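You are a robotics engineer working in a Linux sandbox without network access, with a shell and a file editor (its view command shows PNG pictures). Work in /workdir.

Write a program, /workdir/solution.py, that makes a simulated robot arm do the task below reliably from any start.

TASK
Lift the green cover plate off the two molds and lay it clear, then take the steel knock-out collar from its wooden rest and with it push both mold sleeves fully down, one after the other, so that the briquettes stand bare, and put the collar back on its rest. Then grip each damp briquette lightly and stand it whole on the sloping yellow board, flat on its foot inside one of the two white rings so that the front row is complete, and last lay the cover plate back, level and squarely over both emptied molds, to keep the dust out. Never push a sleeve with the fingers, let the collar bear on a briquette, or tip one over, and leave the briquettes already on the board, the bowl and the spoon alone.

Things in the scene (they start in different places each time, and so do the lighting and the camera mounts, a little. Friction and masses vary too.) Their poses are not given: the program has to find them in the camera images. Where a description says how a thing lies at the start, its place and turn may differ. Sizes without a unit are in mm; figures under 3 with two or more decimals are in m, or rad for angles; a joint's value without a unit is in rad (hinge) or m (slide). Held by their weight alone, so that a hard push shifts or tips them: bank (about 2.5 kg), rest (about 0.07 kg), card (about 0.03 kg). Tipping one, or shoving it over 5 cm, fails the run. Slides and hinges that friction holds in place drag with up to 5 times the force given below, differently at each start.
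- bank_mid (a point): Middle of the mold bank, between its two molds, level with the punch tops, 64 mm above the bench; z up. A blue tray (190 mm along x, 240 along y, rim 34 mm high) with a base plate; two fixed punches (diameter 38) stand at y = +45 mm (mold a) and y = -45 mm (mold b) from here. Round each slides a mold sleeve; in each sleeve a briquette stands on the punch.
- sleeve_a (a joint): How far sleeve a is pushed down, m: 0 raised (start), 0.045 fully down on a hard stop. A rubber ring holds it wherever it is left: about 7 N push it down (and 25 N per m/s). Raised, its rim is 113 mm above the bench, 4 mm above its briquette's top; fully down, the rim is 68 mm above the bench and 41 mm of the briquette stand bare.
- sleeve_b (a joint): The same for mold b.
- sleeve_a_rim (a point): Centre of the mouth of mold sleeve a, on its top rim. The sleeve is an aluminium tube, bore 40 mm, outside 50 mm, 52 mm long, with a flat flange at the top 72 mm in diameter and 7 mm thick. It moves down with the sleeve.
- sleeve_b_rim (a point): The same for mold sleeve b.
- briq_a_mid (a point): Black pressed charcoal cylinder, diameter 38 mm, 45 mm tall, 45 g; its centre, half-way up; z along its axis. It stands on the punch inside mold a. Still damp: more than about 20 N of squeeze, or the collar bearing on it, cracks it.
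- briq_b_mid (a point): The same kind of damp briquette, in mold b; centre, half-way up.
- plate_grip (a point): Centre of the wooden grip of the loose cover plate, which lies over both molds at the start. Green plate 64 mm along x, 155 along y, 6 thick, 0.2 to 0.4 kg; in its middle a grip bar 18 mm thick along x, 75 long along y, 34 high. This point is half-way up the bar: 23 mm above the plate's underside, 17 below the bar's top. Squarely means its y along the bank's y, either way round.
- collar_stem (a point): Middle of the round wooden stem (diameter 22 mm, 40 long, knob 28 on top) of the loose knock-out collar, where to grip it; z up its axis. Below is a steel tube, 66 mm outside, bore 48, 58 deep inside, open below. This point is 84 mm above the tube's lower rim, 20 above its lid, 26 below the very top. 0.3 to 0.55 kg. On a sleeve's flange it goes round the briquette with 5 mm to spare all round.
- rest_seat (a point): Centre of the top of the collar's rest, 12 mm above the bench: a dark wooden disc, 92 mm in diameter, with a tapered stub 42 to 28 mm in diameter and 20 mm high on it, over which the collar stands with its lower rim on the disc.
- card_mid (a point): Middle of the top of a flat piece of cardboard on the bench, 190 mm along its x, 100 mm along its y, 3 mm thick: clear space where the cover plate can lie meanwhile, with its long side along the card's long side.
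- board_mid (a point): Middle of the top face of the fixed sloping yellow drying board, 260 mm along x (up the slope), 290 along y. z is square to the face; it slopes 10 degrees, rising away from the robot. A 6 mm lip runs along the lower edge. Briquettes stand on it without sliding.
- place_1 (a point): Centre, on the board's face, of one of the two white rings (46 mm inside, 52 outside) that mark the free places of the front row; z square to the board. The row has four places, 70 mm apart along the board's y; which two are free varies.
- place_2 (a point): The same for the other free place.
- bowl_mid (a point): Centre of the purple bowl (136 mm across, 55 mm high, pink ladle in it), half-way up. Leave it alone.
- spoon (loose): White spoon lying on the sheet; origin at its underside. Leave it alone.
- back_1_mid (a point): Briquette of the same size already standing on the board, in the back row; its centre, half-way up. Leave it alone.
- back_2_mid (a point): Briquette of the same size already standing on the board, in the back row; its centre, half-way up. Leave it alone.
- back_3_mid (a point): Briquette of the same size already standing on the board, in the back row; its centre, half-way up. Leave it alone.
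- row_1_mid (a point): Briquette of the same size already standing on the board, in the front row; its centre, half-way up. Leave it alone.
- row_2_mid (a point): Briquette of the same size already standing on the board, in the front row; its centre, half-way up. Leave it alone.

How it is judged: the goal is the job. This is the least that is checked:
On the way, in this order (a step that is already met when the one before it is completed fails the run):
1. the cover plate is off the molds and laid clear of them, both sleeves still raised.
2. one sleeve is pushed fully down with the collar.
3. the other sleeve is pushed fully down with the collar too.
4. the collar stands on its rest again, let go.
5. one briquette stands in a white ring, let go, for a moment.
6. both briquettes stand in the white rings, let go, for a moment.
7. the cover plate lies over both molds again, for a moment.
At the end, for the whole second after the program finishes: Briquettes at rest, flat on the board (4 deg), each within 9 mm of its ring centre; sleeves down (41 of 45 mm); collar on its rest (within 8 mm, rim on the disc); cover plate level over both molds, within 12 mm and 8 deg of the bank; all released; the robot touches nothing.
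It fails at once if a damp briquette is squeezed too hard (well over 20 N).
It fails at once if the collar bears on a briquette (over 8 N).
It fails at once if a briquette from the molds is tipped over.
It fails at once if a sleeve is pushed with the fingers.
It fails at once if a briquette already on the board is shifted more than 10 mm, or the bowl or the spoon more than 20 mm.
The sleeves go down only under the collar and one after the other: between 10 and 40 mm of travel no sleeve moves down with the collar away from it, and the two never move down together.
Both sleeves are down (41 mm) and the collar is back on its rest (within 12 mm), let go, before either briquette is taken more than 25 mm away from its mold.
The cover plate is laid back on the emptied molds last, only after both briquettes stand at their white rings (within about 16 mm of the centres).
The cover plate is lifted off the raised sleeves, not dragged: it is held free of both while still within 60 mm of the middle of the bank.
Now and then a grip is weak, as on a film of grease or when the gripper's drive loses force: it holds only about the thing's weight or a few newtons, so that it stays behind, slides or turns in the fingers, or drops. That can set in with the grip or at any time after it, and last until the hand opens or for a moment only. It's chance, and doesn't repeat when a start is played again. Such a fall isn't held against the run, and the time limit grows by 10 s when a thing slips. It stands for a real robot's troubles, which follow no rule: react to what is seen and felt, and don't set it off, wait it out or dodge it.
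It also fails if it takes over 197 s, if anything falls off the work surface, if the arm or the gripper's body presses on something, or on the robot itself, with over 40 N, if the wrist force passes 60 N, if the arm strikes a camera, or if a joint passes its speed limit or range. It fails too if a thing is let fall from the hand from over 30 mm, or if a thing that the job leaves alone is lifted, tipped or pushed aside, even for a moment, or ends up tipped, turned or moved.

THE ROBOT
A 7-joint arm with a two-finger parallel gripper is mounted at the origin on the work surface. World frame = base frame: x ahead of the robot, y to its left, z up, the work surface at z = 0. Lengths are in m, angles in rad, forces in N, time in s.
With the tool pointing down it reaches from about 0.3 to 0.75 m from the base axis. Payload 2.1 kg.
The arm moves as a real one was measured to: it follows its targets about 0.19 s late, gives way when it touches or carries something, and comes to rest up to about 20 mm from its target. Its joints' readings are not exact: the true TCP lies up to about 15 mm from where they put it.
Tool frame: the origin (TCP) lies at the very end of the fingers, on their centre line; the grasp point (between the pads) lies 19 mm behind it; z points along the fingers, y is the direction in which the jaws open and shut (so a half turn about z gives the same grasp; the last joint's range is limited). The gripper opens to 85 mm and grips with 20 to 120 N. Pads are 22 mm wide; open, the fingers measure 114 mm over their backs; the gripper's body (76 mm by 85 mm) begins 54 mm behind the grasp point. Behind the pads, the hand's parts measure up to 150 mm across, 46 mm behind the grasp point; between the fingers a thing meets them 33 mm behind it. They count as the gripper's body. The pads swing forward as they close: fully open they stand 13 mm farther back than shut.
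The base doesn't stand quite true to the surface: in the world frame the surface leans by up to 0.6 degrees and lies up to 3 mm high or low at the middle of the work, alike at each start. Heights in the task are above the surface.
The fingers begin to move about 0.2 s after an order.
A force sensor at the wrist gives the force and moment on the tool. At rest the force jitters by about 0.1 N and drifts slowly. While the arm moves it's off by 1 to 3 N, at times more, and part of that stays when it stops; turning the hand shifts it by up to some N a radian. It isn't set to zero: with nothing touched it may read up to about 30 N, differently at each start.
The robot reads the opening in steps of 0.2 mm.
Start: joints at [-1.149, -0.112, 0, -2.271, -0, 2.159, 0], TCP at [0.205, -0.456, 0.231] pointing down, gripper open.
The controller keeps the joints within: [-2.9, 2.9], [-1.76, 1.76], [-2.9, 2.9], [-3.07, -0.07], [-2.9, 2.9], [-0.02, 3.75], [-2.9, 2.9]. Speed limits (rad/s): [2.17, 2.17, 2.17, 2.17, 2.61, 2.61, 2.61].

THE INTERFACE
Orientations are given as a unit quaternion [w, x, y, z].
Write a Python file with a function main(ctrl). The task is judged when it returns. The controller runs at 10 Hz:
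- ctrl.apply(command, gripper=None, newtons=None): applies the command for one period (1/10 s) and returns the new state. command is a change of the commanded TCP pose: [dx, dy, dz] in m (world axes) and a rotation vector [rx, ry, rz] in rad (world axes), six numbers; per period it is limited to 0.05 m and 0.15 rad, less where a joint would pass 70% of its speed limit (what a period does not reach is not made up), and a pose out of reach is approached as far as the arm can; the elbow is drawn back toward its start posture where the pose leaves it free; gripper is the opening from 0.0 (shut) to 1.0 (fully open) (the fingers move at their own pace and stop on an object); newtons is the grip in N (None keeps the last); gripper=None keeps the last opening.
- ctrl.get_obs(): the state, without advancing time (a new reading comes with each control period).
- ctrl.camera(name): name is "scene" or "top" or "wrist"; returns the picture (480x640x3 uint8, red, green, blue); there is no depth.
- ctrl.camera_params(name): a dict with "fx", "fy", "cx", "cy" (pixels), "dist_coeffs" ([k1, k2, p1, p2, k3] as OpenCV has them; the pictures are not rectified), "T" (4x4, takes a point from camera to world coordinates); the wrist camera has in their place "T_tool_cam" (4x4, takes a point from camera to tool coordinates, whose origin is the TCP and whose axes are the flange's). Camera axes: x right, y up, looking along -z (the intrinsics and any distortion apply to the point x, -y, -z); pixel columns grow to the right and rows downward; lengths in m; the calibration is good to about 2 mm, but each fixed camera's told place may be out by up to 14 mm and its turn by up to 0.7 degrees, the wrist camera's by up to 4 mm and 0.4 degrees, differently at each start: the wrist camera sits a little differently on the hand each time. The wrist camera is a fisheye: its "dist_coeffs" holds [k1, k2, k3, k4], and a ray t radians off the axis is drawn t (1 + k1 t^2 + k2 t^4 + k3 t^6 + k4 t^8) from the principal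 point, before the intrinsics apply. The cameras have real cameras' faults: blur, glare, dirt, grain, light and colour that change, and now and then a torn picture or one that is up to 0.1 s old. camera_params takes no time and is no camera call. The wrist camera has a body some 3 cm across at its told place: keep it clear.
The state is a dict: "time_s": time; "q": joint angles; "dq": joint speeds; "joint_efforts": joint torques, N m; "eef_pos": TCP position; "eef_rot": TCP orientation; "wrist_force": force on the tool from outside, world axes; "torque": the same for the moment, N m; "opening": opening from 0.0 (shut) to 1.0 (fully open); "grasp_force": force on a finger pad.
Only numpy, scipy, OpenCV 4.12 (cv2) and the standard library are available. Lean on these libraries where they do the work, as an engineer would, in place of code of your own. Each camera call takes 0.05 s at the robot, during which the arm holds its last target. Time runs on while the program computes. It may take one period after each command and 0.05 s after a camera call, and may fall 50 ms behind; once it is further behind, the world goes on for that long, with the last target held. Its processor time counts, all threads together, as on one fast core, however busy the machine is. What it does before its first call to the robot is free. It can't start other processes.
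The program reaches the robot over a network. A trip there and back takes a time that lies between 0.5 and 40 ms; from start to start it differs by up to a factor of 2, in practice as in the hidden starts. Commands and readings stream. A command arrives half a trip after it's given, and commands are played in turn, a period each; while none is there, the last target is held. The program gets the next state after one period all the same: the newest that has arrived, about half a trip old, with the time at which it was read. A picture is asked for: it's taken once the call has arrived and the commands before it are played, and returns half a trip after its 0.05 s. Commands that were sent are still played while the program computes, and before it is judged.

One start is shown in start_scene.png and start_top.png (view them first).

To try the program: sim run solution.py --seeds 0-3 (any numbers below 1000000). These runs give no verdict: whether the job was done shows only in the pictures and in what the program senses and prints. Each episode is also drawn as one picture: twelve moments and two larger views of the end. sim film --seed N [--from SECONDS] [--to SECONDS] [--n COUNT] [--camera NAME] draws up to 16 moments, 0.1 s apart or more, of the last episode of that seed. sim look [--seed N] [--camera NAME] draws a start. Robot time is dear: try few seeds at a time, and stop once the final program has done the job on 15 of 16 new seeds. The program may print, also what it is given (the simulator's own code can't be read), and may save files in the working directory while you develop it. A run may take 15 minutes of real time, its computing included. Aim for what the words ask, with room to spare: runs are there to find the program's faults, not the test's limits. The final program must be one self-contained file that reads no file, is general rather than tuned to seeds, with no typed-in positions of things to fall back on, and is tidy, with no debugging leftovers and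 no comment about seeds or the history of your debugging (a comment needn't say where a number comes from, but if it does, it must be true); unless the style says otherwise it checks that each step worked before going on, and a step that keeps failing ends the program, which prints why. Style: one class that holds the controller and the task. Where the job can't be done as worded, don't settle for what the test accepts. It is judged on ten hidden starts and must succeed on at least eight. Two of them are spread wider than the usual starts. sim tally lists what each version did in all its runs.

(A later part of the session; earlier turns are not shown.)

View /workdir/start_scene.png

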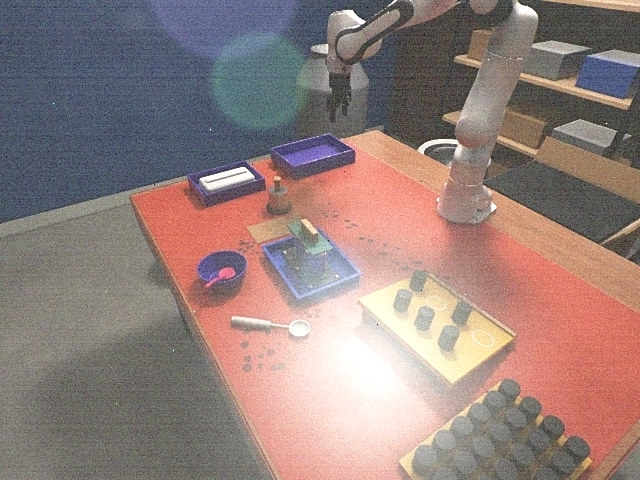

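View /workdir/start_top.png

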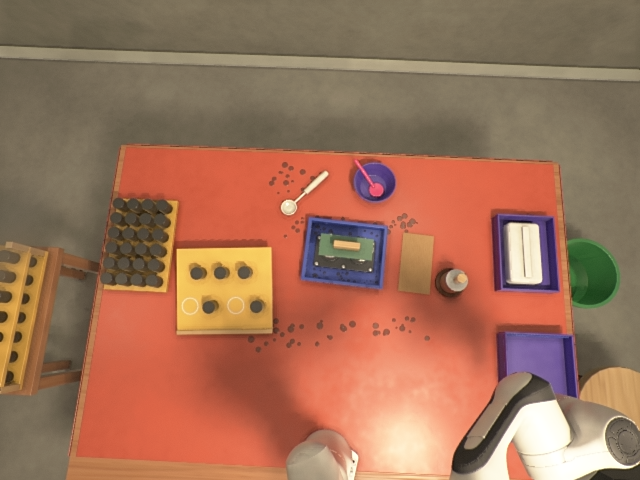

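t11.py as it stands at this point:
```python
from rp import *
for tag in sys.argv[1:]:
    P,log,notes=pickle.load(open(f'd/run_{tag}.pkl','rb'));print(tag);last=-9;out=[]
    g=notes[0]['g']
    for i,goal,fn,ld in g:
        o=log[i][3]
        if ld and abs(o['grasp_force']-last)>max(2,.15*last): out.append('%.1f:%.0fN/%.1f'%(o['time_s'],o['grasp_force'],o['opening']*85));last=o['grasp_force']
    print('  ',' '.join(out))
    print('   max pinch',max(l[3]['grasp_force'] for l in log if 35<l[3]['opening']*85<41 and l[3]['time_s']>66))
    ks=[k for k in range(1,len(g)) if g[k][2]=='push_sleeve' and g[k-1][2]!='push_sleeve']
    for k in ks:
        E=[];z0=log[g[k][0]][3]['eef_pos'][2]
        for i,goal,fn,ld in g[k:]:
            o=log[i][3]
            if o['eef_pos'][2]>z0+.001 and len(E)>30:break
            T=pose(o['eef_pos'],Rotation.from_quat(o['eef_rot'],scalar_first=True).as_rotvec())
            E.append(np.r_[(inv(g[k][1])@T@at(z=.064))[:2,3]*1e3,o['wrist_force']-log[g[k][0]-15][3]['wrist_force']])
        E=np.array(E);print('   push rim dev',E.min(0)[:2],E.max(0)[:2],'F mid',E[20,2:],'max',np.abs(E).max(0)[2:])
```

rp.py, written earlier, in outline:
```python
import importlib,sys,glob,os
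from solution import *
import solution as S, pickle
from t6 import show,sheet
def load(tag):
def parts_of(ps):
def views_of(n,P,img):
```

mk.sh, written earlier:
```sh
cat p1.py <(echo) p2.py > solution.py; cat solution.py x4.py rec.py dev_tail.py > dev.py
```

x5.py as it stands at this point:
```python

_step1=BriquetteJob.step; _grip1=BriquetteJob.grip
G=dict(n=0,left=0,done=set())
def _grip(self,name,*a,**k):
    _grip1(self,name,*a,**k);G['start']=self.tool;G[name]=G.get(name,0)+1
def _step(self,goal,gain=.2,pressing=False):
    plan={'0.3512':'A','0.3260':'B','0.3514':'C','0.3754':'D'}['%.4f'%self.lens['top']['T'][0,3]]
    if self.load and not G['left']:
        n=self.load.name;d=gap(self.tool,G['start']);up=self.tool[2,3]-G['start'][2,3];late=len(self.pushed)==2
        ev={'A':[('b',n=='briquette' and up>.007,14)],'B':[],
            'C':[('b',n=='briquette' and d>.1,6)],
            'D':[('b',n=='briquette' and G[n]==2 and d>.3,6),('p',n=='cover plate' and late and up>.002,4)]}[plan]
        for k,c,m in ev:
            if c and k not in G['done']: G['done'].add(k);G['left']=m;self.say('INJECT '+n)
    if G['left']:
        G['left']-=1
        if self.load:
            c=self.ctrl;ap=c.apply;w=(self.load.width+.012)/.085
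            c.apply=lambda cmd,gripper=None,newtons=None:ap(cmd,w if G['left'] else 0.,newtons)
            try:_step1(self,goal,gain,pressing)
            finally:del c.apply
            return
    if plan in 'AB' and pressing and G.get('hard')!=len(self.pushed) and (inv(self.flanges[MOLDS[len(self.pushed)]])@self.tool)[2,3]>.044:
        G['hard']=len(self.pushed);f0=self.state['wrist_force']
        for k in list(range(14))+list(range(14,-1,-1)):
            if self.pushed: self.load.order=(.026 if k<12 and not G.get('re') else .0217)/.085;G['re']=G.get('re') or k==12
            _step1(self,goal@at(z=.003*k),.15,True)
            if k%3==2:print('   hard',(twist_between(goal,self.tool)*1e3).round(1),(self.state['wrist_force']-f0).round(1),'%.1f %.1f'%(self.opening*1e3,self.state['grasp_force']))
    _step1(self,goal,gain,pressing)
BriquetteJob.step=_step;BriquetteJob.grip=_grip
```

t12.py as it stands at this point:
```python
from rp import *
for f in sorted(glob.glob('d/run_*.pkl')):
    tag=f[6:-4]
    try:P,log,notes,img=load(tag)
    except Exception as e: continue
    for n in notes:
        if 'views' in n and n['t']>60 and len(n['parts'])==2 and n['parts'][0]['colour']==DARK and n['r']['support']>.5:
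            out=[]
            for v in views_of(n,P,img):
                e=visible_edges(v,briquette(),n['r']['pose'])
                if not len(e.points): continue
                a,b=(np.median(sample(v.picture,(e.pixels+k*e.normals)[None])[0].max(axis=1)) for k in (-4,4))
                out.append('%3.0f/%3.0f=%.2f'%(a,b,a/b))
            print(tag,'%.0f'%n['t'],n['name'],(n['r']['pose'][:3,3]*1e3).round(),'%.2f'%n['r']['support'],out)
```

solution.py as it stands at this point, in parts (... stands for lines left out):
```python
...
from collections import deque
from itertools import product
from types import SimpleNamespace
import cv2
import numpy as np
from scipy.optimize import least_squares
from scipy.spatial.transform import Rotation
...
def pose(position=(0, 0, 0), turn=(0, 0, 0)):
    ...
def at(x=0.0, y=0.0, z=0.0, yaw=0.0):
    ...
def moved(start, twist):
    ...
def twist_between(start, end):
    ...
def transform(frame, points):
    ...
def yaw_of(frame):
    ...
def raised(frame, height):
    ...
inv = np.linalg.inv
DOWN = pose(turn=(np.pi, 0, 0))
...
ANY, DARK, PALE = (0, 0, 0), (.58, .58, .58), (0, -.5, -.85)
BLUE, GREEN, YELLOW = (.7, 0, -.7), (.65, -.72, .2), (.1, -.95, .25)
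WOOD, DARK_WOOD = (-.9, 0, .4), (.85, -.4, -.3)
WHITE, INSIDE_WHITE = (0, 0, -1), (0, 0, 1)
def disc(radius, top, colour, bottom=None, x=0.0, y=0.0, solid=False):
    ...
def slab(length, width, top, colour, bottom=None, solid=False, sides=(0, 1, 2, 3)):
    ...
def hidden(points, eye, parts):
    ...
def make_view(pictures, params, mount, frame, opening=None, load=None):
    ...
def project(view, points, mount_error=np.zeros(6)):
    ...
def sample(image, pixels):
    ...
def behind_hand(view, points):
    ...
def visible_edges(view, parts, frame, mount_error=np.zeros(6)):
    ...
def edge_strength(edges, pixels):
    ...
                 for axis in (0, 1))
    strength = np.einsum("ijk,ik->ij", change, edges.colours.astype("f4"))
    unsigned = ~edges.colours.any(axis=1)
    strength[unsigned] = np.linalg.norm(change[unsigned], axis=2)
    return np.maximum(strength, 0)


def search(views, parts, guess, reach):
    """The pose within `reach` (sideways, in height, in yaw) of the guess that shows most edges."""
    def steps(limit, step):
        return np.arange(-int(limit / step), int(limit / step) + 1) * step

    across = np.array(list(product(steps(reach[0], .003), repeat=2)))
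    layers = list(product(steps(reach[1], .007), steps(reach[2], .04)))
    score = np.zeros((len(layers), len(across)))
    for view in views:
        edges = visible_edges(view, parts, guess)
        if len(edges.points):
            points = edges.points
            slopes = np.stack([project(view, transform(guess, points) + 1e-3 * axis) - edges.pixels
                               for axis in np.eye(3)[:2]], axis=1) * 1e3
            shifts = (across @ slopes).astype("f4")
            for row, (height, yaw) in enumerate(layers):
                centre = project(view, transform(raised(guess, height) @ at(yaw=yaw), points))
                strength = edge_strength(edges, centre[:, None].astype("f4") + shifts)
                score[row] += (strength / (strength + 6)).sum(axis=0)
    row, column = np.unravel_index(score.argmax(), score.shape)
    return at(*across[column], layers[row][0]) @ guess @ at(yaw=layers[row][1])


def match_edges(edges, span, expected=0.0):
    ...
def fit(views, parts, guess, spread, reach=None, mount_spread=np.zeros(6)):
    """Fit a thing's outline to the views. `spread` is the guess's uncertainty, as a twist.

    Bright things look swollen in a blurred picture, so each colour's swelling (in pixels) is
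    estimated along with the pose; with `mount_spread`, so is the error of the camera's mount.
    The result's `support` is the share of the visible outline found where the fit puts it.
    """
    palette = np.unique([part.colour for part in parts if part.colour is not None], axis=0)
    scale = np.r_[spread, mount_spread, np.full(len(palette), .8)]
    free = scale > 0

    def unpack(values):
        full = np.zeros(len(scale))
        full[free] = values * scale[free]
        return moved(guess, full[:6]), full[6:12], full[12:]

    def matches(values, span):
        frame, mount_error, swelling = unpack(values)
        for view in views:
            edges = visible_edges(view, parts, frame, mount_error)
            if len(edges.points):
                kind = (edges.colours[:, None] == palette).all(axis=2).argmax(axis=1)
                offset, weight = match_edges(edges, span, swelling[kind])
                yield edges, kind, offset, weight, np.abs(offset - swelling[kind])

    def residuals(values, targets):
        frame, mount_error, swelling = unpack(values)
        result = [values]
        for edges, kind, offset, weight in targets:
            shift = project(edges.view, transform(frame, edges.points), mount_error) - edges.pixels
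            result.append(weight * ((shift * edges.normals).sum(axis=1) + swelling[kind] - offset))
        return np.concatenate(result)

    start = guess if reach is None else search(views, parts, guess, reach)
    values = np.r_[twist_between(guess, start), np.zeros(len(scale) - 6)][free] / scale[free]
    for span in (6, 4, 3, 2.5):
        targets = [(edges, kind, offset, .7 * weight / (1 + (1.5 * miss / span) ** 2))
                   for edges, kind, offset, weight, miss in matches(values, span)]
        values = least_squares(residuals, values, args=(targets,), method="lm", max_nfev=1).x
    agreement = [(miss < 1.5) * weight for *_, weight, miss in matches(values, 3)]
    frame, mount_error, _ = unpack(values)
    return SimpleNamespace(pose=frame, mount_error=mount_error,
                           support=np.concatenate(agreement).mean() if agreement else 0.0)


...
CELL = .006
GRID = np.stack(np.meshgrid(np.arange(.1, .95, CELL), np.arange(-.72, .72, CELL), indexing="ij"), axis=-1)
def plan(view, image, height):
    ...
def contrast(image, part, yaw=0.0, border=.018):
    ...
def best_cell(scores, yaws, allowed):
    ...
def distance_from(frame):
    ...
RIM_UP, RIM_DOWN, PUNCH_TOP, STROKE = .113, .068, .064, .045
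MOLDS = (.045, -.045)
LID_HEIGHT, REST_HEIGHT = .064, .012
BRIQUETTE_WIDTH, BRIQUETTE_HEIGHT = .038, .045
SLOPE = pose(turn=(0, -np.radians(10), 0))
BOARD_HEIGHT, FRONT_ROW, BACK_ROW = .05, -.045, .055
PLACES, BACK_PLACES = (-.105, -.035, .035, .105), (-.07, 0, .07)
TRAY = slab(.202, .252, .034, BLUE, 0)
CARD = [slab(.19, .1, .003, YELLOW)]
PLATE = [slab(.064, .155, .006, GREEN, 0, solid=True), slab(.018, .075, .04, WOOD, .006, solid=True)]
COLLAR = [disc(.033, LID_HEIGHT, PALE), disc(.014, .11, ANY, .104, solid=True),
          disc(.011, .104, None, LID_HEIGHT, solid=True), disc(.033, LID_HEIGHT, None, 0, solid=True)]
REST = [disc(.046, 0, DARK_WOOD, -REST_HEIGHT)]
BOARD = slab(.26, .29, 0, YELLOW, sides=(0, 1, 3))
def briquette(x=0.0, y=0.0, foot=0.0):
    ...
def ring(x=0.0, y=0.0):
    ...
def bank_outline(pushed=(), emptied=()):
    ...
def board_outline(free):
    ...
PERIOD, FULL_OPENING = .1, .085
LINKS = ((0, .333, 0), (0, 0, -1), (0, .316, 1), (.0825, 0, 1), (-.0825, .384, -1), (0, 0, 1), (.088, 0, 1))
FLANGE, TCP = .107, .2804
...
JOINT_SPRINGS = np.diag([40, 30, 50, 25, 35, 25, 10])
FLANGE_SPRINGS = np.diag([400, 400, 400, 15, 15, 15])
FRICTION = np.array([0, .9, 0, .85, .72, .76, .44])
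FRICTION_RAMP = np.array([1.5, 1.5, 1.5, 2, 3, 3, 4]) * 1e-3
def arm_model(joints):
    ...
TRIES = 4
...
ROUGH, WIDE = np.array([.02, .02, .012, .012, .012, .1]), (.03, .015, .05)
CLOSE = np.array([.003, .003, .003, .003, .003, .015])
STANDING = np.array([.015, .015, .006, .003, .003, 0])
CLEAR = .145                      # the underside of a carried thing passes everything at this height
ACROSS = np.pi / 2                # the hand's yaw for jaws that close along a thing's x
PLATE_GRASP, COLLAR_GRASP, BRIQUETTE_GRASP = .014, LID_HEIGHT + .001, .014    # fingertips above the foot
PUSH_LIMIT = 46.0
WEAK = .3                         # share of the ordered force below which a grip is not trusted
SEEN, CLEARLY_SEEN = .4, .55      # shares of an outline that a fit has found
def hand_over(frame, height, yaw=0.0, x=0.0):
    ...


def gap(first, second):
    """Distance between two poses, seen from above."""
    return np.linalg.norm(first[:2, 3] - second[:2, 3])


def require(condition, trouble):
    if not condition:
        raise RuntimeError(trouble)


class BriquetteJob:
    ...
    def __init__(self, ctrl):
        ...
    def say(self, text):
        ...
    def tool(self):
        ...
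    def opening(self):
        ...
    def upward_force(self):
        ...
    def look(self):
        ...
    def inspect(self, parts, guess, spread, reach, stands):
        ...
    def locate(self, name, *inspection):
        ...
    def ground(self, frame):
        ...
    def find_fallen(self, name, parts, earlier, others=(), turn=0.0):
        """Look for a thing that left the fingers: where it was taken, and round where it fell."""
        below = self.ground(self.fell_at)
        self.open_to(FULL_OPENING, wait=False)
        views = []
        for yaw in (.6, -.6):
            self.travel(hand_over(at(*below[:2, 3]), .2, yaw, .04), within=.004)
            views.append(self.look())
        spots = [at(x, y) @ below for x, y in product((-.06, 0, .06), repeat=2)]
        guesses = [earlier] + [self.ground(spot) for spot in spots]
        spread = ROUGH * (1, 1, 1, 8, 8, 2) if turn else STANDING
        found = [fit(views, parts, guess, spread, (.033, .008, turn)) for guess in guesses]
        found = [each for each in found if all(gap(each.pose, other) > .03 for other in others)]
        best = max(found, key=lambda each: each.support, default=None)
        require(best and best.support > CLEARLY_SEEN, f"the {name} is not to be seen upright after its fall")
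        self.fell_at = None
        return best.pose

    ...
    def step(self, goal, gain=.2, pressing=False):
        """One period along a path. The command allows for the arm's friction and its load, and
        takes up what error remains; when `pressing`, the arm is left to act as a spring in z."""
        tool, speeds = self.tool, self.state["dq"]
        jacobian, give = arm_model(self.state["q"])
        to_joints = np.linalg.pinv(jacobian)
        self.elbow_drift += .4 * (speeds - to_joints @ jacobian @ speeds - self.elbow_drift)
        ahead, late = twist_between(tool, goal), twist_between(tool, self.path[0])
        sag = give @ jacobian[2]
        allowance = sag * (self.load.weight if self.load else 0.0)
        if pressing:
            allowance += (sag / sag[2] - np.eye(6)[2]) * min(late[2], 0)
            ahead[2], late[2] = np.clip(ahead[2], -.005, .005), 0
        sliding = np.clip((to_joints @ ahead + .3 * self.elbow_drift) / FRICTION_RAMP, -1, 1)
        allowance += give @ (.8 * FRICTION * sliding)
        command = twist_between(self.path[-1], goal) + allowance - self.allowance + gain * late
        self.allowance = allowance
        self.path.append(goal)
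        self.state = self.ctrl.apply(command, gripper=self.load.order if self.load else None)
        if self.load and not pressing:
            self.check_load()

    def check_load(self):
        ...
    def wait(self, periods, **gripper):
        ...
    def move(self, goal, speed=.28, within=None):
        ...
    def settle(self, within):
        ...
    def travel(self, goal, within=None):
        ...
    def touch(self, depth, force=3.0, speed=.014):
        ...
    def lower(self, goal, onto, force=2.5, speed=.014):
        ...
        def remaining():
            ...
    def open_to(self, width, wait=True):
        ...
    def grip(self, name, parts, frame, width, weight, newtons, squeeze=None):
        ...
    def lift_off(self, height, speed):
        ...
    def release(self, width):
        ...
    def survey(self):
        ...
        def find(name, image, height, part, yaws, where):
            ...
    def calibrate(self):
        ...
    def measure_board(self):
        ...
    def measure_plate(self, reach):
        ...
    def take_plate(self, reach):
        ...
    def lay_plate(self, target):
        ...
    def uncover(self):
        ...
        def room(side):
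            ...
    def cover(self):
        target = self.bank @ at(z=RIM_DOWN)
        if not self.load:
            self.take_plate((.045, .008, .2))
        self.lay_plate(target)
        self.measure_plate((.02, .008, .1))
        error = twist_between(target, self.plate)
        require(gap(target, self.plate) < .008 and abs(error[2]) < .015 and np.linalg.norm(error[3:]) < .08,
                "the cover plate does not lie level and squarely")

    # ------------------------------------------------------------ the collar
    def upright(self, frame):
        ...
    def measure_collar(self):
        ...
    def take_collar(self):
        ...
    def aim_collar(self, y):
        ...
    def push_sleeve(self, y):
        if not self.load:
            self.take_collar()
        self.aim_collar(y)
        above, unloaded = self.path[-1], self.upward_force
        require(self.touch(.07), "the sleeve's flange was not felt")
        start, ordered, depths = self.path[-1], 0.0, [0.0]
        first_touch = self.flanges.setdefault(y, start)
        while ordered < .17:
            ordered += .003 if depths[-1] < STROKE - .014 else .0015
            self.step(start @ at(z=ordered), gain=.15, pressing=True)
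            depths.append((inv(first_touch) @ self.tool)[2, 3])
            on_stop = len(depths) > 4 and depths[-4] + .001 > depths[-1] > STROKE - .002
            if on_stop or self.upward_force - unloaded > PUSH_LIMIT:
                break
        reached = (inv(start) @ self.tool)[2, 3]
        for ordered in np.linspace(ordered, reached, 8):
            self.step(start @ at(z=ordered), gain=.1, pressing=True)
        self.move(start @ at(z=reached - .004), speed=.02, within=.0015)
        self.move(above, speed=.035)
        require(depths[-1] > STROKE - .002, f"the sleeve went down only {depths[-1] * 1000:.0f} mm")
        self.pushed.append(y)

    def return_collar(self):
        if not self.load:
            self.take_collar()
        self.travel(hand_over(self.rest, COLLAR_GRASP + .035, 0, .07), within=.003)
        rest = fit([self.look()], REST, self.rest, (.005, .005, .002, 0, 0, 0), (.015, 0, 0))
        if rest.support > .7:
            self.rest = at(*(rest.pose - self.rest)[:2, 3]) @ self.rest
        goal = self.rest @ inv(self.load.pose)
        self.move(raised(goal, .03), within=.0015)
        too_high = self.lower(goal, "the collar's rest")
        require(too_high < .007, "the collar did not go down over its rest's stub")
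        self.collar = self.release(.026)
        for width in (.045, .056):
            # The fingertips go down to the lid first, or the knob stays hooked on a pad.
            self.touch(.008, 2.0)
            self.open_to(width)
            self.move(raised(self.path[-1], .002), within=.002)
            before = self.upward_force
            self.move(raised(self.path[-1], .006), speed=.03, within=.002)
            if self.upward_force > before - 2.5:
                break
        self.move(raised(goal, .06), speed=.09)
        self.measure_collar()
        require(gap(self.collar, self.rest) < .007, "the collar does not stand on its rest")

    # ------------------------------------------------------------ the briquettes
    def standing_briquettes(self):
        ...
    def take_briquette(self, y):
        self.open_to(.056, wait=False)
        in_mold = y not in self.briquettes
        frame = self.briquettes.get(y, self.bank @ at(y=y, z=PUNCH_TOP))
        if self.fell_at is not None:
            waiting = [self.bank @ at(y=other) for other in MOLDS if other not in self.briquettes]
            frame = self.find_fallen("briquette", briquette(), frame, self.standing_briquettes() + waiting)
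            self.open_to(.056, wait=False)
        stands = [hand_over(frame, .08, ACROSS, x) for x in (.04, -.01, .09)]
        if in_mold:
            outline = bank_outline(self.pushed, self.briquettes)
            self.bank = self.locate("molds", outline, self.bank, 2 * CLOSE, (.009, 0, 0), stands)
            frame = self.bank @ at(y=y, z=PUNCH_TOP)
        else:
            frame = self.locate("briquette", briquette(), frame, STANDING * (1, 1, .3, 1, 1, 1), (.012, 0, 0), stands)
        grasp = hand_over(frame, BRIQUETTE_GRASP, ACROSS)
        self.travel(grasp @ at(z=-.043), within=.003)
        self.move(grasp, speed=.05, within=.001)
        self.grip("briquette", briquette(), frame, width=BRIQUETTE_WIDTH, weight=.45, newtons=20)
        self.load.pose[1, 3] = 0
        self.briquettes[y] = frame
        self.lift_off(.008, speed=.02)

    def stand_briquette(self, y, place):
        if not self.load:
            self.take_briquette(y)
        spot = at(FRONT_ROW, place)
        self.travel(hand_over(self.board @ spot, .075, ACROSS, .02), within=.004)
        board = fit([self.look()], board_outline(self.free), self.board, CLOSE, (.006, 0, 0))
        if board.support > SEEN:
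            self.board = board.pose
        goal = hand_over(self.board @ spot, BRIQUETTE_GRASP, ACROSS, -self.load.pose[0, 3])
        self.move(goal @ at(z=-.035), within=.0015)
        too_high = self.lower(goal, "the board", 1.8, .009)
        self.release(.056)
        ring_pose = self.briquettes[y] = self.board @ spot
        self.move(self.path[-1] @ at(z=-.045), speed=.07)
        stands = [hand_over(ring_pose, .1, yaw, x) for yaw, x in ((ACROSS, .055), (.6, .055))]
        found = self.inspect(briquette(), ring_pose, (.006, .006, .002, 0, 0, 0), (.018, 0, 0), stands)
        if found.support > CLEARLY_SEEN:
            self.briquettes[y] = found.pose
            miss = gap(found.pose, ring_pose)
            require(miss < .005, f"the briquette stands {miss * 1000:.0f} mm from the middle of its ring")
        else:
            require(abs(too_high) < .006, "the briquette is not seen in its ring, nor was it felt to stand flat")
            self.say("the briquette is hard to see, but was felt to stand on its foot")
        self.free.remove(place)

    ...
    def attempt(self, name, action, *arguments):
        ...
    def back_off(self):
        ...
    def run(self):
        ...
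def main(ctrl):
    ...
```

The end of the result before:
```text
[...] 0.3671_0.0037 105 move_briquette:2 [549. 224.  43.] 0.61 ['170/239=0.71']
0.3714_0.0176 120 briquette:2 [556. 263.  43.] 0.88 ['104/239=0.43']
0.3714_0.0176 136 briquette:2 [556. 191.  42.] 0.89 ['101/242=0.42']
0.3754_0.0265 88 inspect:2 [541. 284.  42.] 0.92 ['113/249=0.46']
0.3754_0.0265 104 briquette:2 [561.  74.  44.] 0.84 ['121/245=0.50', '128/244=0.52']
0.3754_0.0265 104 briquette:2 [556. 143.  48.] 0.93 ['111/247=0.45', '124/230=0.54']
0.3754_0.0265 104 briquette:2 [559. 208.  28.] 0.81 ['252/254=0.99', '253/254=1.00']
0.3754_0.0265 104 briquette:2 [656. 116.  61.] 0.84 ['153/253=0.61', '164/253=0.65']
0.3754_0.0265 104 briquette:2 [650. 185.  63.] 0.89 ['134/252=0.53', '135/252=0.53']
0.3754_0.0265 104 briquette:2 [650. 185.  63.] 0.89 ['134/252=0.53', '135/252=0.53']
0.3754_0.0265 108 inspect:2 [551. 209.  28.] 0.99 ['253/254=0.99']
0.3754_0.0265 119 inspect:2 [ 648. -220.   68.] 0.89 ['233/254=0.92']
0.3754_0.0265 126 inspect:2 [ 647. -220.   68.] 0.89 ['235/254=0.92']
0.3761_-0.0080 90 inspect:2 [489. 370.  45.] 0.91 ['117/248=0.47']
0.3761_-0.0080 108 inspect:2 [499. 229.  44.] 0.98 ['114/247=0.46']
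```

```bash
cd /workdir && python3 - <<'E'
s=open('p1.py').read()
s=s.replace('''def search(views''','''def dark_where_due(edges):
    """False for edges of a dark thing that have nothing dark inside, such as those of a white ring."""
    inner, outer = (sample(edges.view.picture, (edges.pixels + offset * edges.normals)[None])[0].max(axis=1)
                    for offset in (-4, 4))
    return (inner < .8 * outer) | (edges.colours != DARK).any(axis=1)


def search(views''')
s=s.replace("agreement = [(miss < 1.5) * weight for *_, weight, miss in matches(values, 3)]","agreement = [(miss < 1.5) * dark_where_due(edges) * weight for edges, *_, weight, miss in matches(values, 3)]")
open('p1.py','w').write(s)
s=open('p2.py').read()
s=s.replace('''takes up what error remains; when `pressing`, the arm is left to act as a spring in z."""''','''takes up what error remains. When `pressing`, the arm is left to act as a spring in z, and
        does not strain sideways against the contact's friction."""''')
s=s.replace('''            ahead[2], late[2] = np.clip(ahead[2], -.005, .005), 0
''','''            ahead[2], late[2] = np.clip(ahead[2], -.005, .005), 0
            stuck = np.clip(late[:2], -.0015, .0015)
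            ahead[:2] -= stuck
            late[:2] -= stuck
''')
s=s.replace("self.move(above, speed=.035)","self.move(above, speed=.022)")
s=s.replace('''            frame = self.find_fallen("briquette", briquette(), frame, self.standing_briquettes() + waiting)
''','''            seen = self.find_fallen("briquette", briquette(), frame, self.standing_briquettes() + waiting)
            frame = self.briquettes[y] = self.ground(seen)
''')
s=s.replace("STANDING * (1, 1, .3, 1, 1, 1), (.012, 0, 0)","STANDING * (1, 1, 0, 0, 0, 0), (.012, 0, 0)")
s=s.replace("for yaw in (.6, -.6):\n            self.travel(hand_over(at(*below[:2, 3]), .2, yaw, .04)","for yaw in (.9, -.9):\n            self.travel(hand_over(at(*below[:2, 3]), .2, yaw, .02)")
open('p2.py','w').write(s)
s=open('x5.py').read()
s=s.replace("""'A':[('b',n=='briquette' and up>.007,14)]""","""'A':[('b',n=='briquette' and up>-1,14)]""")
s=s.replace("""'C':[('b',n=='briquette' and d>.1,6)]""","""'C':[('b',n=='briquette' and G[n]==2 and up>.001,12)]""")
s=s.replace("""'D':[('b',n=='briquette' and G[n]==2 and d>.3,6),""","""'D':[('b',n=='briquette' and G[n]==2 and d>.3 and self.tool[2,3]<.068 and goal[2,3]<self.path[-1][2,3],16),""")
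s=s.replace("plan in 'AB'","plan in 'B'")
open('x5.py','w').write(s)
E
bash mk.sh; cat solution.py x4.py x5.py rec.py dev_tail.py > e7.py; sim run e7.py --seeds 5,7,12,14 > o2.txt 2>&1; grep -v "fit .* survey\|hard" o2.txt | cut -c1-150 | awk '/^seed/||/ s  /||/Stop|peaks|Trace|Error/||(/fit/&&$2>78)'; python3 t11.py 0.3512_0.0040 0.3260_0.0026 0.3514_0.0191 0.3754_0.0265
```

```text
seed 5: ran (130.33 s, 2.3 s of it while the program computed)
  peaks (forces smoothed over 0.04 s; joint_speed as a share of its limit): {'wrist_N': 11.0, 'joint_speed': 0.65}
       0.0 s  survey: done
      15.6 s  lay the cover plate aside: done
      22.4 s  measure the molds: done
      44.3 s  push sleeve a: done
      56.4 s  push sleeve b: done
      68.1 s  return the collar: done
      71.6 s  measure the board: done
      77.9 s  INJECT briquette
      79.9 s  stand briquette a on the board: the grip on the briquette weakened
       fit  81.9 inspect:2 [597.3   8.7  65.3  -0.2  -0.7  -7. ] d [-0.8 -0.5  0.   0.   0.   0. ] sup 1.00 
       fit  89.5 stand_briquette:15 [566.4 304.9  50.3   0.2 -10.4   4.5] d [-2.9  2.3  2.3 -0.9 -1.4 -3.5] sup 0.83 
       fit  95.3 inspect:2 [512.4 405.4  42.5   0.2 -10.4   4.5] d [-1.6 -0.8 -0.1  0.   0.   0. ] sup 0.96 
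      95.2 s  stand briquette a on the board: done
       fit  98.7 inspect:7 [594.1 -36.5   1.6   0.   -0.5  -6.8] d [ 0.8 -0.7  0.1  4.   2.5  4.5] sup 0.90 
       fit 106.3 stand_briquette:15 [571.  304.5  48.6   0.2 -10.3   4.9] d [ 4.6 -0.4 -1.7  0.4  0.6  8.4] sup 0.92 
       fit 112.5 inspect:2 [534.6 195.1  40.3   0.2 -10.3   4.9] d [-1.3 -1.   0.   0.   0.   0. ] sup 0.92 
     112.4 s  stand briquette b on the board: done
       fit 116.3 inspect:2 [ 655.5 -299.2    5.7   -0.2    0.6   86.7] d [ -7.9 -24.1   0.3 -10.1  -2.7  40.6] sup 0.88 
       fit 128.9 inspect:2 [593.8 -37.7  68.4  -0.3  -0.8  -6.5] d [-1.1 -2.1 -3.  -9.7 -1.3  2. ] sup 0.94 
     128.9 s  lay the cover plate back: done
seed 7: ran (138.5 s, 2.42 s of it while the program computed)
  peaks (forces smoothed over 0.04 s; joint_speed as a share of its limit): {'wrist_N': 33.89, 'joint_speed': 0.67}
       0.0 s  survey: done
      14.6 s  lay the cover plate aside: done
      21.2 s  measure the molds: done
      49.2 s  push sleeve a: done
      64.4 s  push sleeve b: done
       fit  82.8 inspect:4 [ 546.7 -427.    13.3   -0.2   -0.5   -7.9] d [ 1.6  0.5 -1.2 -0.2  0.8  0. ] sup 0.99 
      82.8 s  return the collar: done
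       fit  87.0 inspect:15 [615.2 305.7  50.8   0.3 -11.    5.4] d [  9.    3.1  -2.8   6.7 -16.  -29.1] sup 0.86 
      86.8 s  measure the board: done
       fit  89.8 inspect:9 [469.1 -85.8   3.5   0.   -0.7  -8. ] d [-0.7  1.5 -1.   2.6 -3.5 -2.5] sup 0.97 
       fit  98.1 stand_briquette:15 [613.4 308.   52.2   0.3 -11.    5.4] d [-1.8  2.3  1.4  0.9 -1.5 -0.5] sup 0.77 
       fit 103.6 inspect:2 [558.6 407.5  44.4   0.3 -11.    5.4] d [-0.8 -0.8  0.2  0.   0.   0. ] sup 0.75 
     103.6 s  stand briquette a on the board: done
       fit 106.9 inspect:7 [469.7 -86.4   2.4   0.1  -0.6  -8.1] d [ 0.6 -0.6 -1.1  1.8  0.7 -1.6] sup 0.97 
       fit 115.4 stand_briquette:15 [615.3 307.6  52.3   0.4 -11.2   5.5] d [ 1.9 -0.4  0.1  1.3 -1.9  1.6] sup 0.73 
       fit 121.4 inspect:2 [573.8 267.1  43.7   0.4 -11.2   5.5] d [-0.9 -1.5  0.3  0.   0.   0. ] sup 0.75 
     121.3 s  stand briquette b on the board: done
       fit 125.4 inspect:2 [ 602.  -311.3    7.1    0.     1.3   77.8] d [  3.4  19.4  -0.7 -19.3   5.6  10.3] sup 0.96 
       fit 137.1 inspect:2 [470.1 -87.2  69.9  -0.2  -0.1  -7.9] d [ 0.7 -1.2 -1.9 -6.2  9.9  3.8] sup 0.87 
     137.1 s  lay the cover plate back: done
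seed 12: ran (136.36 s, 2.64 s of it while the program computed)
  peaks (forces smoothed over 0.04 s; joint_speed as a share of its limit): {'wrist_N': 11.69, 'joint_speed': 0.69}
       0.0 s  survey: done
      15.9 s  lay the cover plate aside: done
      22.5 s  measure the molds: done
      44.7 s  push sleeve a: done
      56.9 s  push sleeve b: done
      67.8 s  return the collar: done
      71.3 s  measure the board: done
       fit  81.5 stand_briquette:15 [594.9 216.3  52.5   0.1 -10.5   4.5] d [-1.2  1.9 -0.1  1.4 -0.4  3.9] sup 0.85 
       fit  87.6 inspect:2 [546.8 247.3  44.7   0.1 -10.5   4.5] d [-1.3 -0.4  0.3  0.   0.   0. ] sup 0.94 
      87.5 s  stand briquette a on the board: done
       fit  90.3 inspect:7 [ 482.7 -110.7    4.7    0.    -0.5   -9.7] d [ 1.2 -0.7 -0.   6.4 -1.8 -2.7] sup 0.95 
      94.9 s  INJECT briquette
      96.4 s  stand briquette b on the board: the briquette slipped from the fingers
       fit 102.2 briquette:2 [ 475.6 -155.1   69.6    0.1   -0.5   -9.7] d [ 1.2 -0.1  1.   0.   0.  -0. ] sup 0.93 
       fit 102.2 briquette:2 [ 443.1 -201.7    7.8    0.    -0.5   -9.5] d [26.6 14.1 -4.4 -0.   0.  -0. ] sup 0.21 
       fit 102.2 briquette:2 [ 434.9 -125.4    8.6    0.    -0.5   -9.5] d [18.5 30.4 -3.6 -0.1  0.  -0. ] sup 0.18 
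       fit 102.2 briquette:2 [451.4 -87.5   3.2   0.   -0.5  -9.5] d [35.   8.3 -8.9 -0.   0.1 -0. ] sup 0.25 
       fit 102.2 briquette:2 [ 482.5 -209.8   12.2    0.    -0.5   -9.5] d [ 6.1  6.  -0.6  0.   0.  -0. ] sup 0.20 
       fit 102.3 briquette:2 [ 475.6 -155.1   69.8    0.    -0.5   -9.5] d [-0.3  0.6 -2.8  0.   0.   0. ] sup 0.93 
       fit 102.3 briquette:2 [485.8 -73.1  65.2   0.   -0.5  -9.5] d [ 9.9 22.6 -7.4 -0.1  0.   0. ] sup 0.00 
       fit 102.3 briquette:2 [ 533.7 -216.7   10.4    0.    -0.5   -9.5] d [-2.8 -0.9 -2.8  0.  -0.  -0. ] sup 0.37 
       fit 102.4 briquette:2 [ 546.5 -140.9   11.9    0.    -0.5   -9.5] d [10.1 14.9 -1.3 -0.   0.1 -0. ] sup 0.16 
       fit 102.4 briquette:2 [ 509.8 -114.5   17.2    0.    -0.5   -9.5] d [-26.7 -18.7   4.    0.   -0.    0. ] sup 0.28 
       fit 105.6 inspect:2 [ 474.7 -155.4   72.7    0.    -0.5   -9.7] d [-0.9 -0.3  0.   0.   0.   0. ] sup 0.93 
       fit 113.5 stand_briquette:15 [597.1 215.9  51.7   0.1 -10.5   4.4] d [ 2.2 -0.4 -0.8  0.5  0.6 -1.6] sup 0.93 
       fit 118.7 inspect:2 [560.2 107.3  43.6   0.1 -10.5   4.4] d [-1.  -0.4  0.3  0.   0.   0. ] sup 0.99 
     118.7 s  stand briquette b on the board: done
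       fit 122.5 inspect:2 [ 614.6 -410.2    9.8   -0.1   -0.4  105.4] d [ 10.2 -18.4   1.1   9.   -1.7 -56. ] sup 0.82 
       fit 134.9 inspect:2 [ 482.7 -112.    72.7   -0.1   -0.5  -10. ] d [-1.3 -2.6 -2.2 -3.4  4.4 -6.6] sup 0.92 
     134.9 s  lay the cover plate back: done
seed 14: ran (135.3 s, 4.19 s of it while the program computed)
  peaks (forces smoothed over 0.04 s; joint_speed as a share of its limit): {'wrist_N': 10.95, 'joint_speed': 0.67}
       0.0 s  survey: done
      14.6 s  lay the cover plate aside: done
      21.1 s  measure the molds: done
      43.2 s  push sleeve a: done
      56.6 s  push sleeve b: done
      67.7 s  return the collar: done
      71.0 s  measure the board: done
       fit  81.7 stand_briquette:15 [594.5 183.3  50.9  -0.1 -10.8   4.3] d [-2.4  2.5 -0.1  0.1 -2.4 -2.5] sup 0.84 
       fit  87.5 inspect:2 [541.  284.   42.6  -0.1 -10.8   4.3] d [-1.5 -0.7  0.4  0.   0.   0. ] sup 0.96 
      87.5 s  stand briquette a on the board: done
       fit  90.9 inspect:7 [ 643.5 -169.4    4.7   -0.6   -0.3    7.5] d [ 0.2 -0.4 -0.3  2.3  2.8 -4.2] sup 0.95 
       fit  99.5 stand_briquette:15 [595.6 182.9  50.6  -0.1 -10.8   4.3] d [ 1.2 -0.4 -0.3 -0.4 -0.2 -0.7] sup 0.75 
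     101.5 s  INJECT briquette
       fit 105.9 inspect:2 [547.8 215.4  42.4  -0.1 -10.8   4.3] d [-1.2  0.9  0.3  0.   0.   0. ] sup 0.85 
     105.9 s  stand briquette b on the board: done
       fit 110.0 inspect:2 [ 491.9 -409.8   11.2    0.5   -0.    71. ] d [-11.5 -16.1   5.3   3.    7.9  -5.5] sup 0.96 
     113.7 s  INJECT cover plate
     114.4 s  lay the cover plate back: the cover plate slipped from the fingers
       fit 120.6 cover plate:2 [ 488.5 -416.7    9.3    1.7    0.4   70.4] d [ -3.4  -6.9  -1.9  -1.2  21.5 -10.9] sup 0.91 
       fit 120.7 cover plate:2 [ 470.9 -458.5   11.8   -4.    -0.3   68.9] d [ 38.6  12.5   5.5  -8.2 -61.2 -35.2] sup 0.21 
       fit 120.8 cover plate:2 [ 474.  -411.7    6.6   -2.     0.5   70.3] d [ 41.7  -0.7   0.9  -8.8 -23.9 -10.8] sup 0.63 
       fit 121.0 cover plate:2 [ 461.3 -353.    -2.8    2.8   -8.1   70.8] d [ 29.   -2.   -7.9 160.    7.2   0.9] sup 0.27 
       fit 121.1 cover plate:2 [ 532.2 -432.3    6.4    0.4    0.1   70.4] d [39.8 38.7 -0.4 11.7 13.8 -9.2] sup 0.42 
       fit 121.3 cover plate:2 [ 488.5 -416.8    8.6    1.5    0.6   70.5] d [-3.9 -5.8  2.5 10.2 35.6 -8.7] sup 0.89 
       fit 121.4 cover plate:2 [ 491.6 -363.1   -4.9   -0.1   -8.7   69.5] d [ -0.7 -12.1 -10.4 153.2 -46.4 -25.5] sup 0.44 
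       fit 121.6 cover plate:2 [ 541.1 -435.2    6.3    0.2   -0.5   70.7] d [-11.2  35.8  -0.9  20.1   8.3  -4.7] sup 0.39 
       fit 121.7 cover plate:2 [ 538.4 -434.2    6.8    0.1   -0.3   70.6] d [-13.9 -23.2   0.2  16.6   7.6  -6.9] sup 0.40 
       fit 121.8 cover plate:2 [ 526.  -375.7   -5.5    0.9   -7.9   69.8] d [-26.3 -24.7 -11.4 145.  -24.  -18.5] sup 0.46 
       fit 123.4 inspect:2 [ 489.1 -415.3   11.4    1.7    0.5   70.5] d [ 0.6  1.4  2.1 -0.8  1.4  2.4] sup 0.89 
       fit 133.9 inspect:2 [ 643.6 -170.5   70.1   -0.4   -0.     7.6] d [ 1.1 -2.9 -9.2  0.9  5.   0.9] sup 0.88 
     133.9 s  lay the cover plate back: done
seed 5 drawn, picture: /workdir/pics/film_50_5.png
seed 7 drawn, picture: /workdir/pics/film_50_7.png
seed 12 drawn, picture: /workdir/pics/film_50_12.png
seed 14 drawn, picture: /workdir/pics/film_50_14.png
0.3512_0.0040
   8.0:70N/16.8 30.9:29N/23.1 78.0:17N/37.3 78.2:0N/49.4 85.7:18N/37.3 120.8:70N/16.8
   max pinch 23.24441224336624
   push rim dev [-1.6 -0.3] [1.4 1. ] F mid [-0.3 -0.1 10.5] max [ 2.5  0.7 15.5]
   push rim dev [-1.7 -0.3] [2.9 0.2] F mid [ 0.3  0.  10.4] max [ 1.9  0.6 14.8]
0.3260_0.0026
   7.4:68N/16.8 32.6:29N/23.1 94.0:17N/37.3 129.2:70N/16.8
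   max pinch 17.19963937997818
   push rim dev [-1.4 -0.7] [2.8 0.5] F mid [ 0.  -0.5  8.9] max [ 2.3  0.9 15.4]
   push rim dev [-0.6 -0.1] [2.4 1. ] F mid [ 0.2 -0.6 10.8] max [ 2.5  0.9 15.9]
0.3514_0.0191
   7.8:68N/16.5 30.7:29N/23.1 78.1:16N/37.3 95.2:0N/49.4 110.1:15N/37.3 126.4:70N/16.5
   max pinch 17.0399209856987
   push rim dev [-1.4 -0.3] [1.6 0.5] F mid [-0.5 -0.1 10.1] max [ 2.8  0.5 16.3]
   push rim dev [-1.1 -0.4] [1.2 0.9] F mid [-0.4  0.6 10.5] max [ 2.6  1.3 15.9]
0.3754_0.0265
   7.6:69N/16.8 29.7:29N/23.1 77.7:16N/37.3 101.8:0N/49.4 103.3:23N/37.3 113.4:70N/16.5 114.0:0N/29.1 126.7:70N/16.5
   max pinch 22.564060986042023
   push rim dev [-1.7 -1.2] [1.4 1.3] F mid [ 0.2  0.5 11.1] max [ 2.5  0.9 17.2]
   push rim dev [-0.4 -1.2] [1.6 0.9] F mid [-0.2  0.6 10.3] max [ 2.3  1.1 14.1]
```

```bash
cd /workdir && cat > t13.py <<'E'
from rp import *
np.set_printoptions(precision=2)
for f in sorted(glob.glob('d/run_*.pkl')):
    P,log,notes=pickle.load(open(f,'rb'));q=np.array([l[3]['q'] for l in log]);print(f[6:-4],q.min(0),q.max(0))
E
python3 t13.py; awk 'length>120{print FILENAME": "FNR": "length}' solution.py; wc -l solution.py; python3 - <<'E'
import re,ast
s=open('/workdir/solution.py').read();t=ast.parse(s)
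names=set()
for n in ast.walk(t):
    if isinstance(n,(ast.FunctionDef,ast.ClassDef)):names.add(n.name)
    if isinstance(n,ast.Name) and isinstance(n.ctx,ast.Store):names.add(n.id)
    if isinstance(n,ast.alias):names.add(n.asname or n.name)
    if isinstance(n,ast.Attribute) and isinstance(n.ctx,ast.Store):names.add(n.attr)
print([n for n in names if len(re.findall(r'\b%s\b'%n,s))<2])
E
```

View /workdir/pics/film_50_14.png

```text
0.3260_0.0026 [-1.15 -0.28 -0.35 -2.5  -0.26  1.87 -1.73] [ 0.77  0.81  0.47 -1.14  0.21  2.72  1.54]
0.3394_0.0110 [-1.15 -0.17 -0.33 -2.48 -0.26  2.09 -1.75] [ 0.82  0.61  0.42 -1.66  0.17  2.81  1.07]
0.3431_0.0277 [-1.15 -0.24 -0.32 -2.64 -0.33  2.04 -2.06] [ 0.74  0.78  0.48 -1.34  0.2   2.89  1.25]
0.3443_-0.0075 [-1.15 -0.11 -0.29 -2.29 -0.19  1.98 -1.68] [ 0.64  0.75  0.38 -1.41  0.19  2.7   1.61]
0.3472_0.0146 [-1.15 -0.31 -0.38 -2.58 -0.34  1.93 -1.72] [ 0.88  0.85  0.48 -1.24  0.23  2.83  1.07]
0.3480_-0.0048 [-1.15 -0.23 -0.46 -2.53 -0.31  2.11 -1.83] [ 0.9   0.66  0.47 -1.57  0.24  2.68  1.49]
0.3512_0.0040 [-1.15 -0.19 -0.28 -2.38 -0.24  1.98 -1.64] [ 0.82  0.82  0.46 -1.2   0.2   2.81  1.7 ]
0.3514_0.0191 [-1.15 -0.25 -0.31 -2.56 -0.2   1.98 -1.74] [ 0.55  0.88  0.46 -1.27  0.17  2.8   1.52]
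0.3537_0.0039 [-1.15 -0.38 -0.38 -2.79 -0.33  2.1  -2.01] [ 0.64  0.67  0.39 -1.47  0.15  2.98  1.52]
0.3544_0.0053 [-1.15 -0.27 -0.46 -2.61 -0.31  1.99 -1.89] [ 0.78  0.86  0.45 -1.22  0.21  2.66  1.37]
0.3615_-0.0027 [-1.15 -0.33 -0.48 -2.66 -0.33  2.16 -1.72] [ 0.85  0.54  0.47 -1.79  0.18  2.86  1.55]
0.3671_0.0037 [-1.15 -0.1  -0.34 -2.39 -0.27  1.91 -1.87] [ 0.84  0.79  0.43 -1.19  0.22  2.76  0.97]
0.3714_0.0176 [-1.15 -0.15 -0.3  -2.42 -0.2   2.01 -1.62] [ 0.58  0.84  0.42 -1.25  0.21  2.78  1.7 ]
0.3754_0.0265 [-1.15 -0.22 -0.38 -2.54 -0.22  2.03 -2.06] [ 0.62  0.61  0.37 -1.57  0.2   2.79  1.23]
0.3761_-0.0080 [-1.15 -0.12 -0.35 -2.44 -0.29  1.98 -2.03] [ 0.79  0.84  0.46 -1.22  0.22  2.83  1.3 ]
939 solution.py
['main', '__init__']
```

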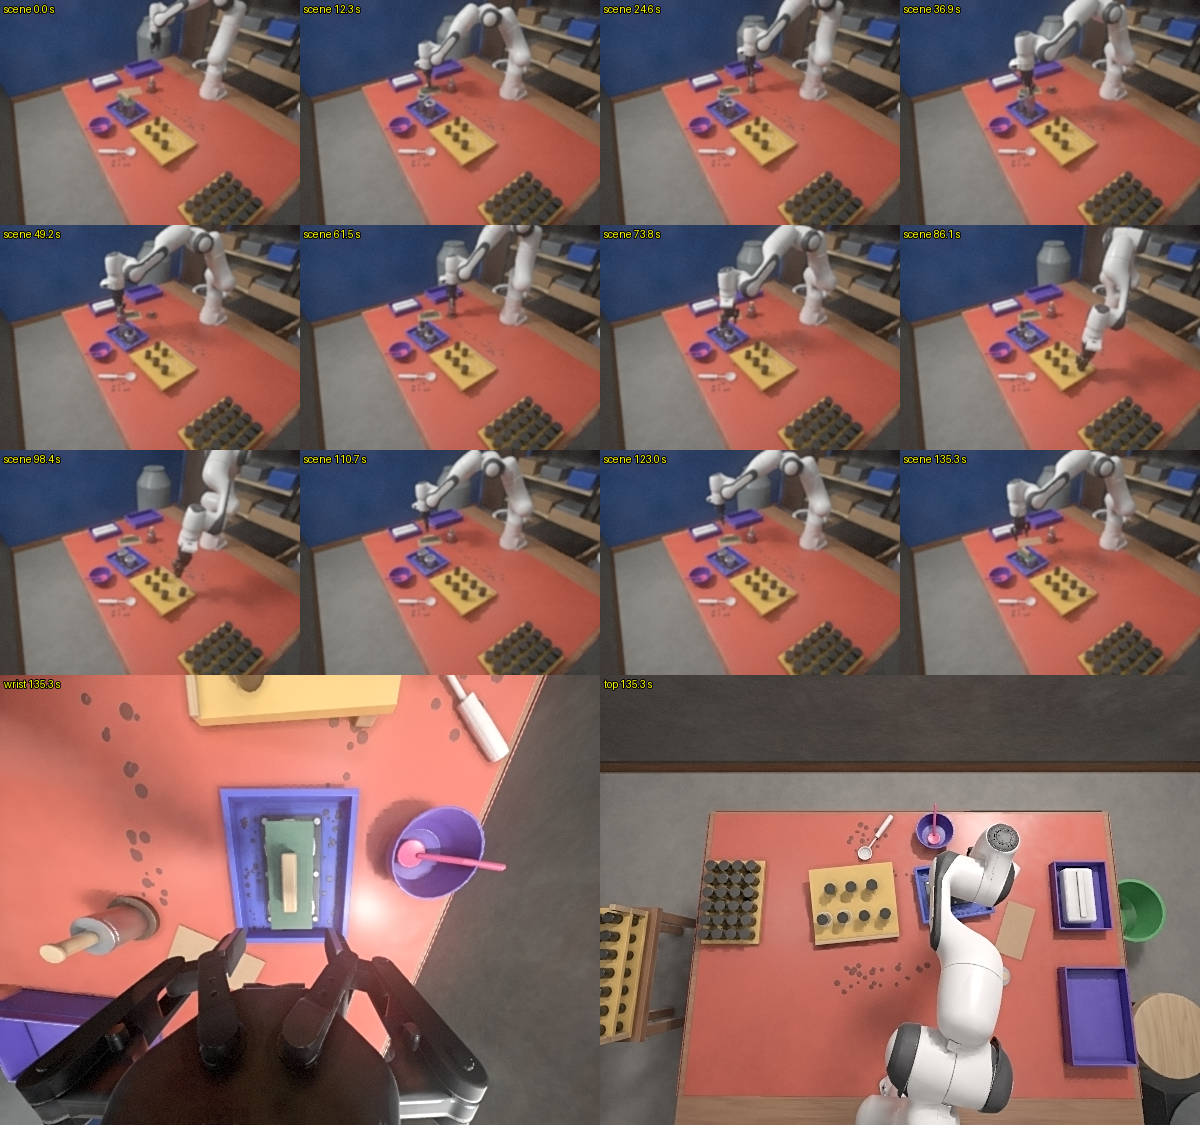

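```bash
cd /workdir && python3 - <<'E'
s=open('p2.py').read()
def rep(a,b):
    global s
    assert s.count(a)==1,a
    s=s.replace(a,b)
rep('''def require(condition''','''def mm(length):
    return f"{length * 1000:.1f} mm"


def require(condition''')
rep('''                "the cover plate does not lie level and squarely")
''','''                "the cover plate does not lie level and squarely")
        self.say(f"the cover plate lies {mm(gap(target, self.plate))} from the middle of the bank")
''')
rep('''f"the sleeve went down only {depths[-1] * 1000:.0f} mm")
''','''f"the sleeve went down only {mm(depths[-1])}")
        self.say(f"the hand went down {mm(depths[-1])} with the sleeve")
''')
rep('''"the collar does not stand on its rest")
''','''"the collar does not stand on its rest")
        self.say(f"the collar stands {mm(gap(self.collar, self.rest))} from the middle of its rest")
''')
rep('''            require(miss < .005, f"the briquette stands {miss * 1000:.0f} mm from the middle of its ring")
''','''            self.say(f"the briquette stands {mm(miss)} from the middle of its ring")
            require(miss < .005, "the briquette is not inside its ring")
''')
open('p2.py','w').write(s)
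E
bash mk.sh; sim run solution.py --seeds 100-103 2>&1 | tee f1.txt
```

```text
seed 100: ran (123.73 s, 2.55 s of it while the program computed)
  peaks (forces smoothed over 0.04 s; joint_speed as a share of its limit): {'wrist_N': 11.51, 'joint_speed': 0.66}
  printed:
       0.0 s  survey: done
      15.4 s  lay the cover plate aside: done
      21.8 s  measure the molds: done
      44.4 s  the hand went down 45.9 mm with the sleeve
      44.4 s  push sleeve a: done
      56.0 s  the hand went down 45.8 mm with the sleeve
      56.0 s  push sleeve b: done
      67.0 s  the collar stands 1.1 mm from the middle of its rest
      67.0 s  return the collar: done
      70.6 s  measure the board: done
      87.6 s  the briquette stands 0.7 mm from the middle of its ring
      87.6 s  stand briquette a on the board: done
     105.1 s  the briquette stands 1.1 mm from the middle of its ring
     105.1 s  stand briquette b on the board: done
     122.4 s  the cover plate lies 2.0 mm from the middle of the bank
     122.4 s  lay the cover plate back: done
seed 101: ran (125.44 s, 3.27 s of it while the program computed)
  peaks (forces smoothed over 0.04 s; joint_speed as a share of its limit): {'wrist_N': 10.07, 'joint_speed': 0.7}
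  printed:
       0.0 s  survey: done
      16.0 s  lay the cover plate aside: done
      22.7 s  measure the molds: done
      47.6 s  the hand went down 45.8 mm with the sleeve
      47.6 s  push sleeve a: done
      60.0 s  the hand went down 45.7 mm with the sleeve
      60.0 s  push sleeve b: done
      71.1 s  the collar stands 1.9 mm from the middle of its rest
      71.1 s  return the collar: done
      74.7 s  measure the board: done
      90.6 s  the briquette stands 0.8 mm from the middle of its ring
      90.6 s  stand briquette a on the board: done
     108.3 s  the briquette stands 0.8 mm from the middle of its ring
     108.3 s  stand briquette b on the board: done
     124.1 s  the cover plate lies 2.0 mm from the middle of the bank
     124.1 s  lay the cover plate back: done
seed 102: ran (122.8 s, 3.34 s of it while the program computed)
  peaks (forces smoothed over 0.04 s; joint_speed as a share of its limit): {'wrist_N': 11.63, 'joint_speed': 0.67}
  printed:
       0.0 s  survey: done
      16.1 s  lay the cover plate aside: done
      22.7 s  measure the molds: done
      42.9 s  the hand went down 45.9 mm with the sleeve
      42.9 s  push sleeve a: done
      54.5 s  the hand went down 45.7 mm with the sleeve
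      54.5 s  push sleeve b: done
      65.5 s  the collar stands 2.2 mm from the middle of its rest
      65.5 s  return the collar: done
      69.0 s  measure the board: done
      87.3 s  the briquette stands 1.1 mm from the middle of its ring
      87.3 s  stand briquette a on the board: done
     106.6 s  the briquette stands 0.8 mm from the middle of its ring
     106.6 s  stand briquette b on the board: done
     121.4 s  the cover plate lies 1.4 mm from the middle of the bank
     121.4 s  lay the cover plate back: done
seed 103: ran (126.87 s, 3.88 s of it while the program computed)
  peaks (forces smoothed over 0.04 s; joint_speed as a share of its limit): {'wrist_N': 10.92, 'joint_speed': 0.64}
  printed:
       0.0 s  survey: done
      15.7 s  lay the cover plate aside: done
      22.6 s  measure the molds: done
      46.5 s  the hand went down 45.8 mm with the sleeve
      46.5 s  push sleeve a: done
      59.5 s  the hand went down 45.7 mm with the sleeve
      59.5 s  push sleeve b: done
      72.0 s  the collar stands 1.5 mm from the middle of its rest
      72.0 s  return the collar: done
      75.5 s  measure the board: done
      92.2 s  the briquette stands 1.2 mm from the middle of its ring
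      92.2 s  stand briquette a on the board: done
     109.9 s  the briquette stands 1.2 mm from the middle of its ring
     109.9 s  stand briquette b on the board: done
     125.5 s  the cover plate lies 0.8 mm from the middle of the bank
     125.5 s  lay the cover plate back: done
seed 100 drawn, picture: /workdir/pics/film_54_100.png
seed 101 drawn, picture: /workdir/pics/film_54_101.png
seed 102 drawn, picture: /workdir/pics/film_54_102.png
seed 103 drawn, picture: /workdir/pics/film_54_103.png
4 run
```

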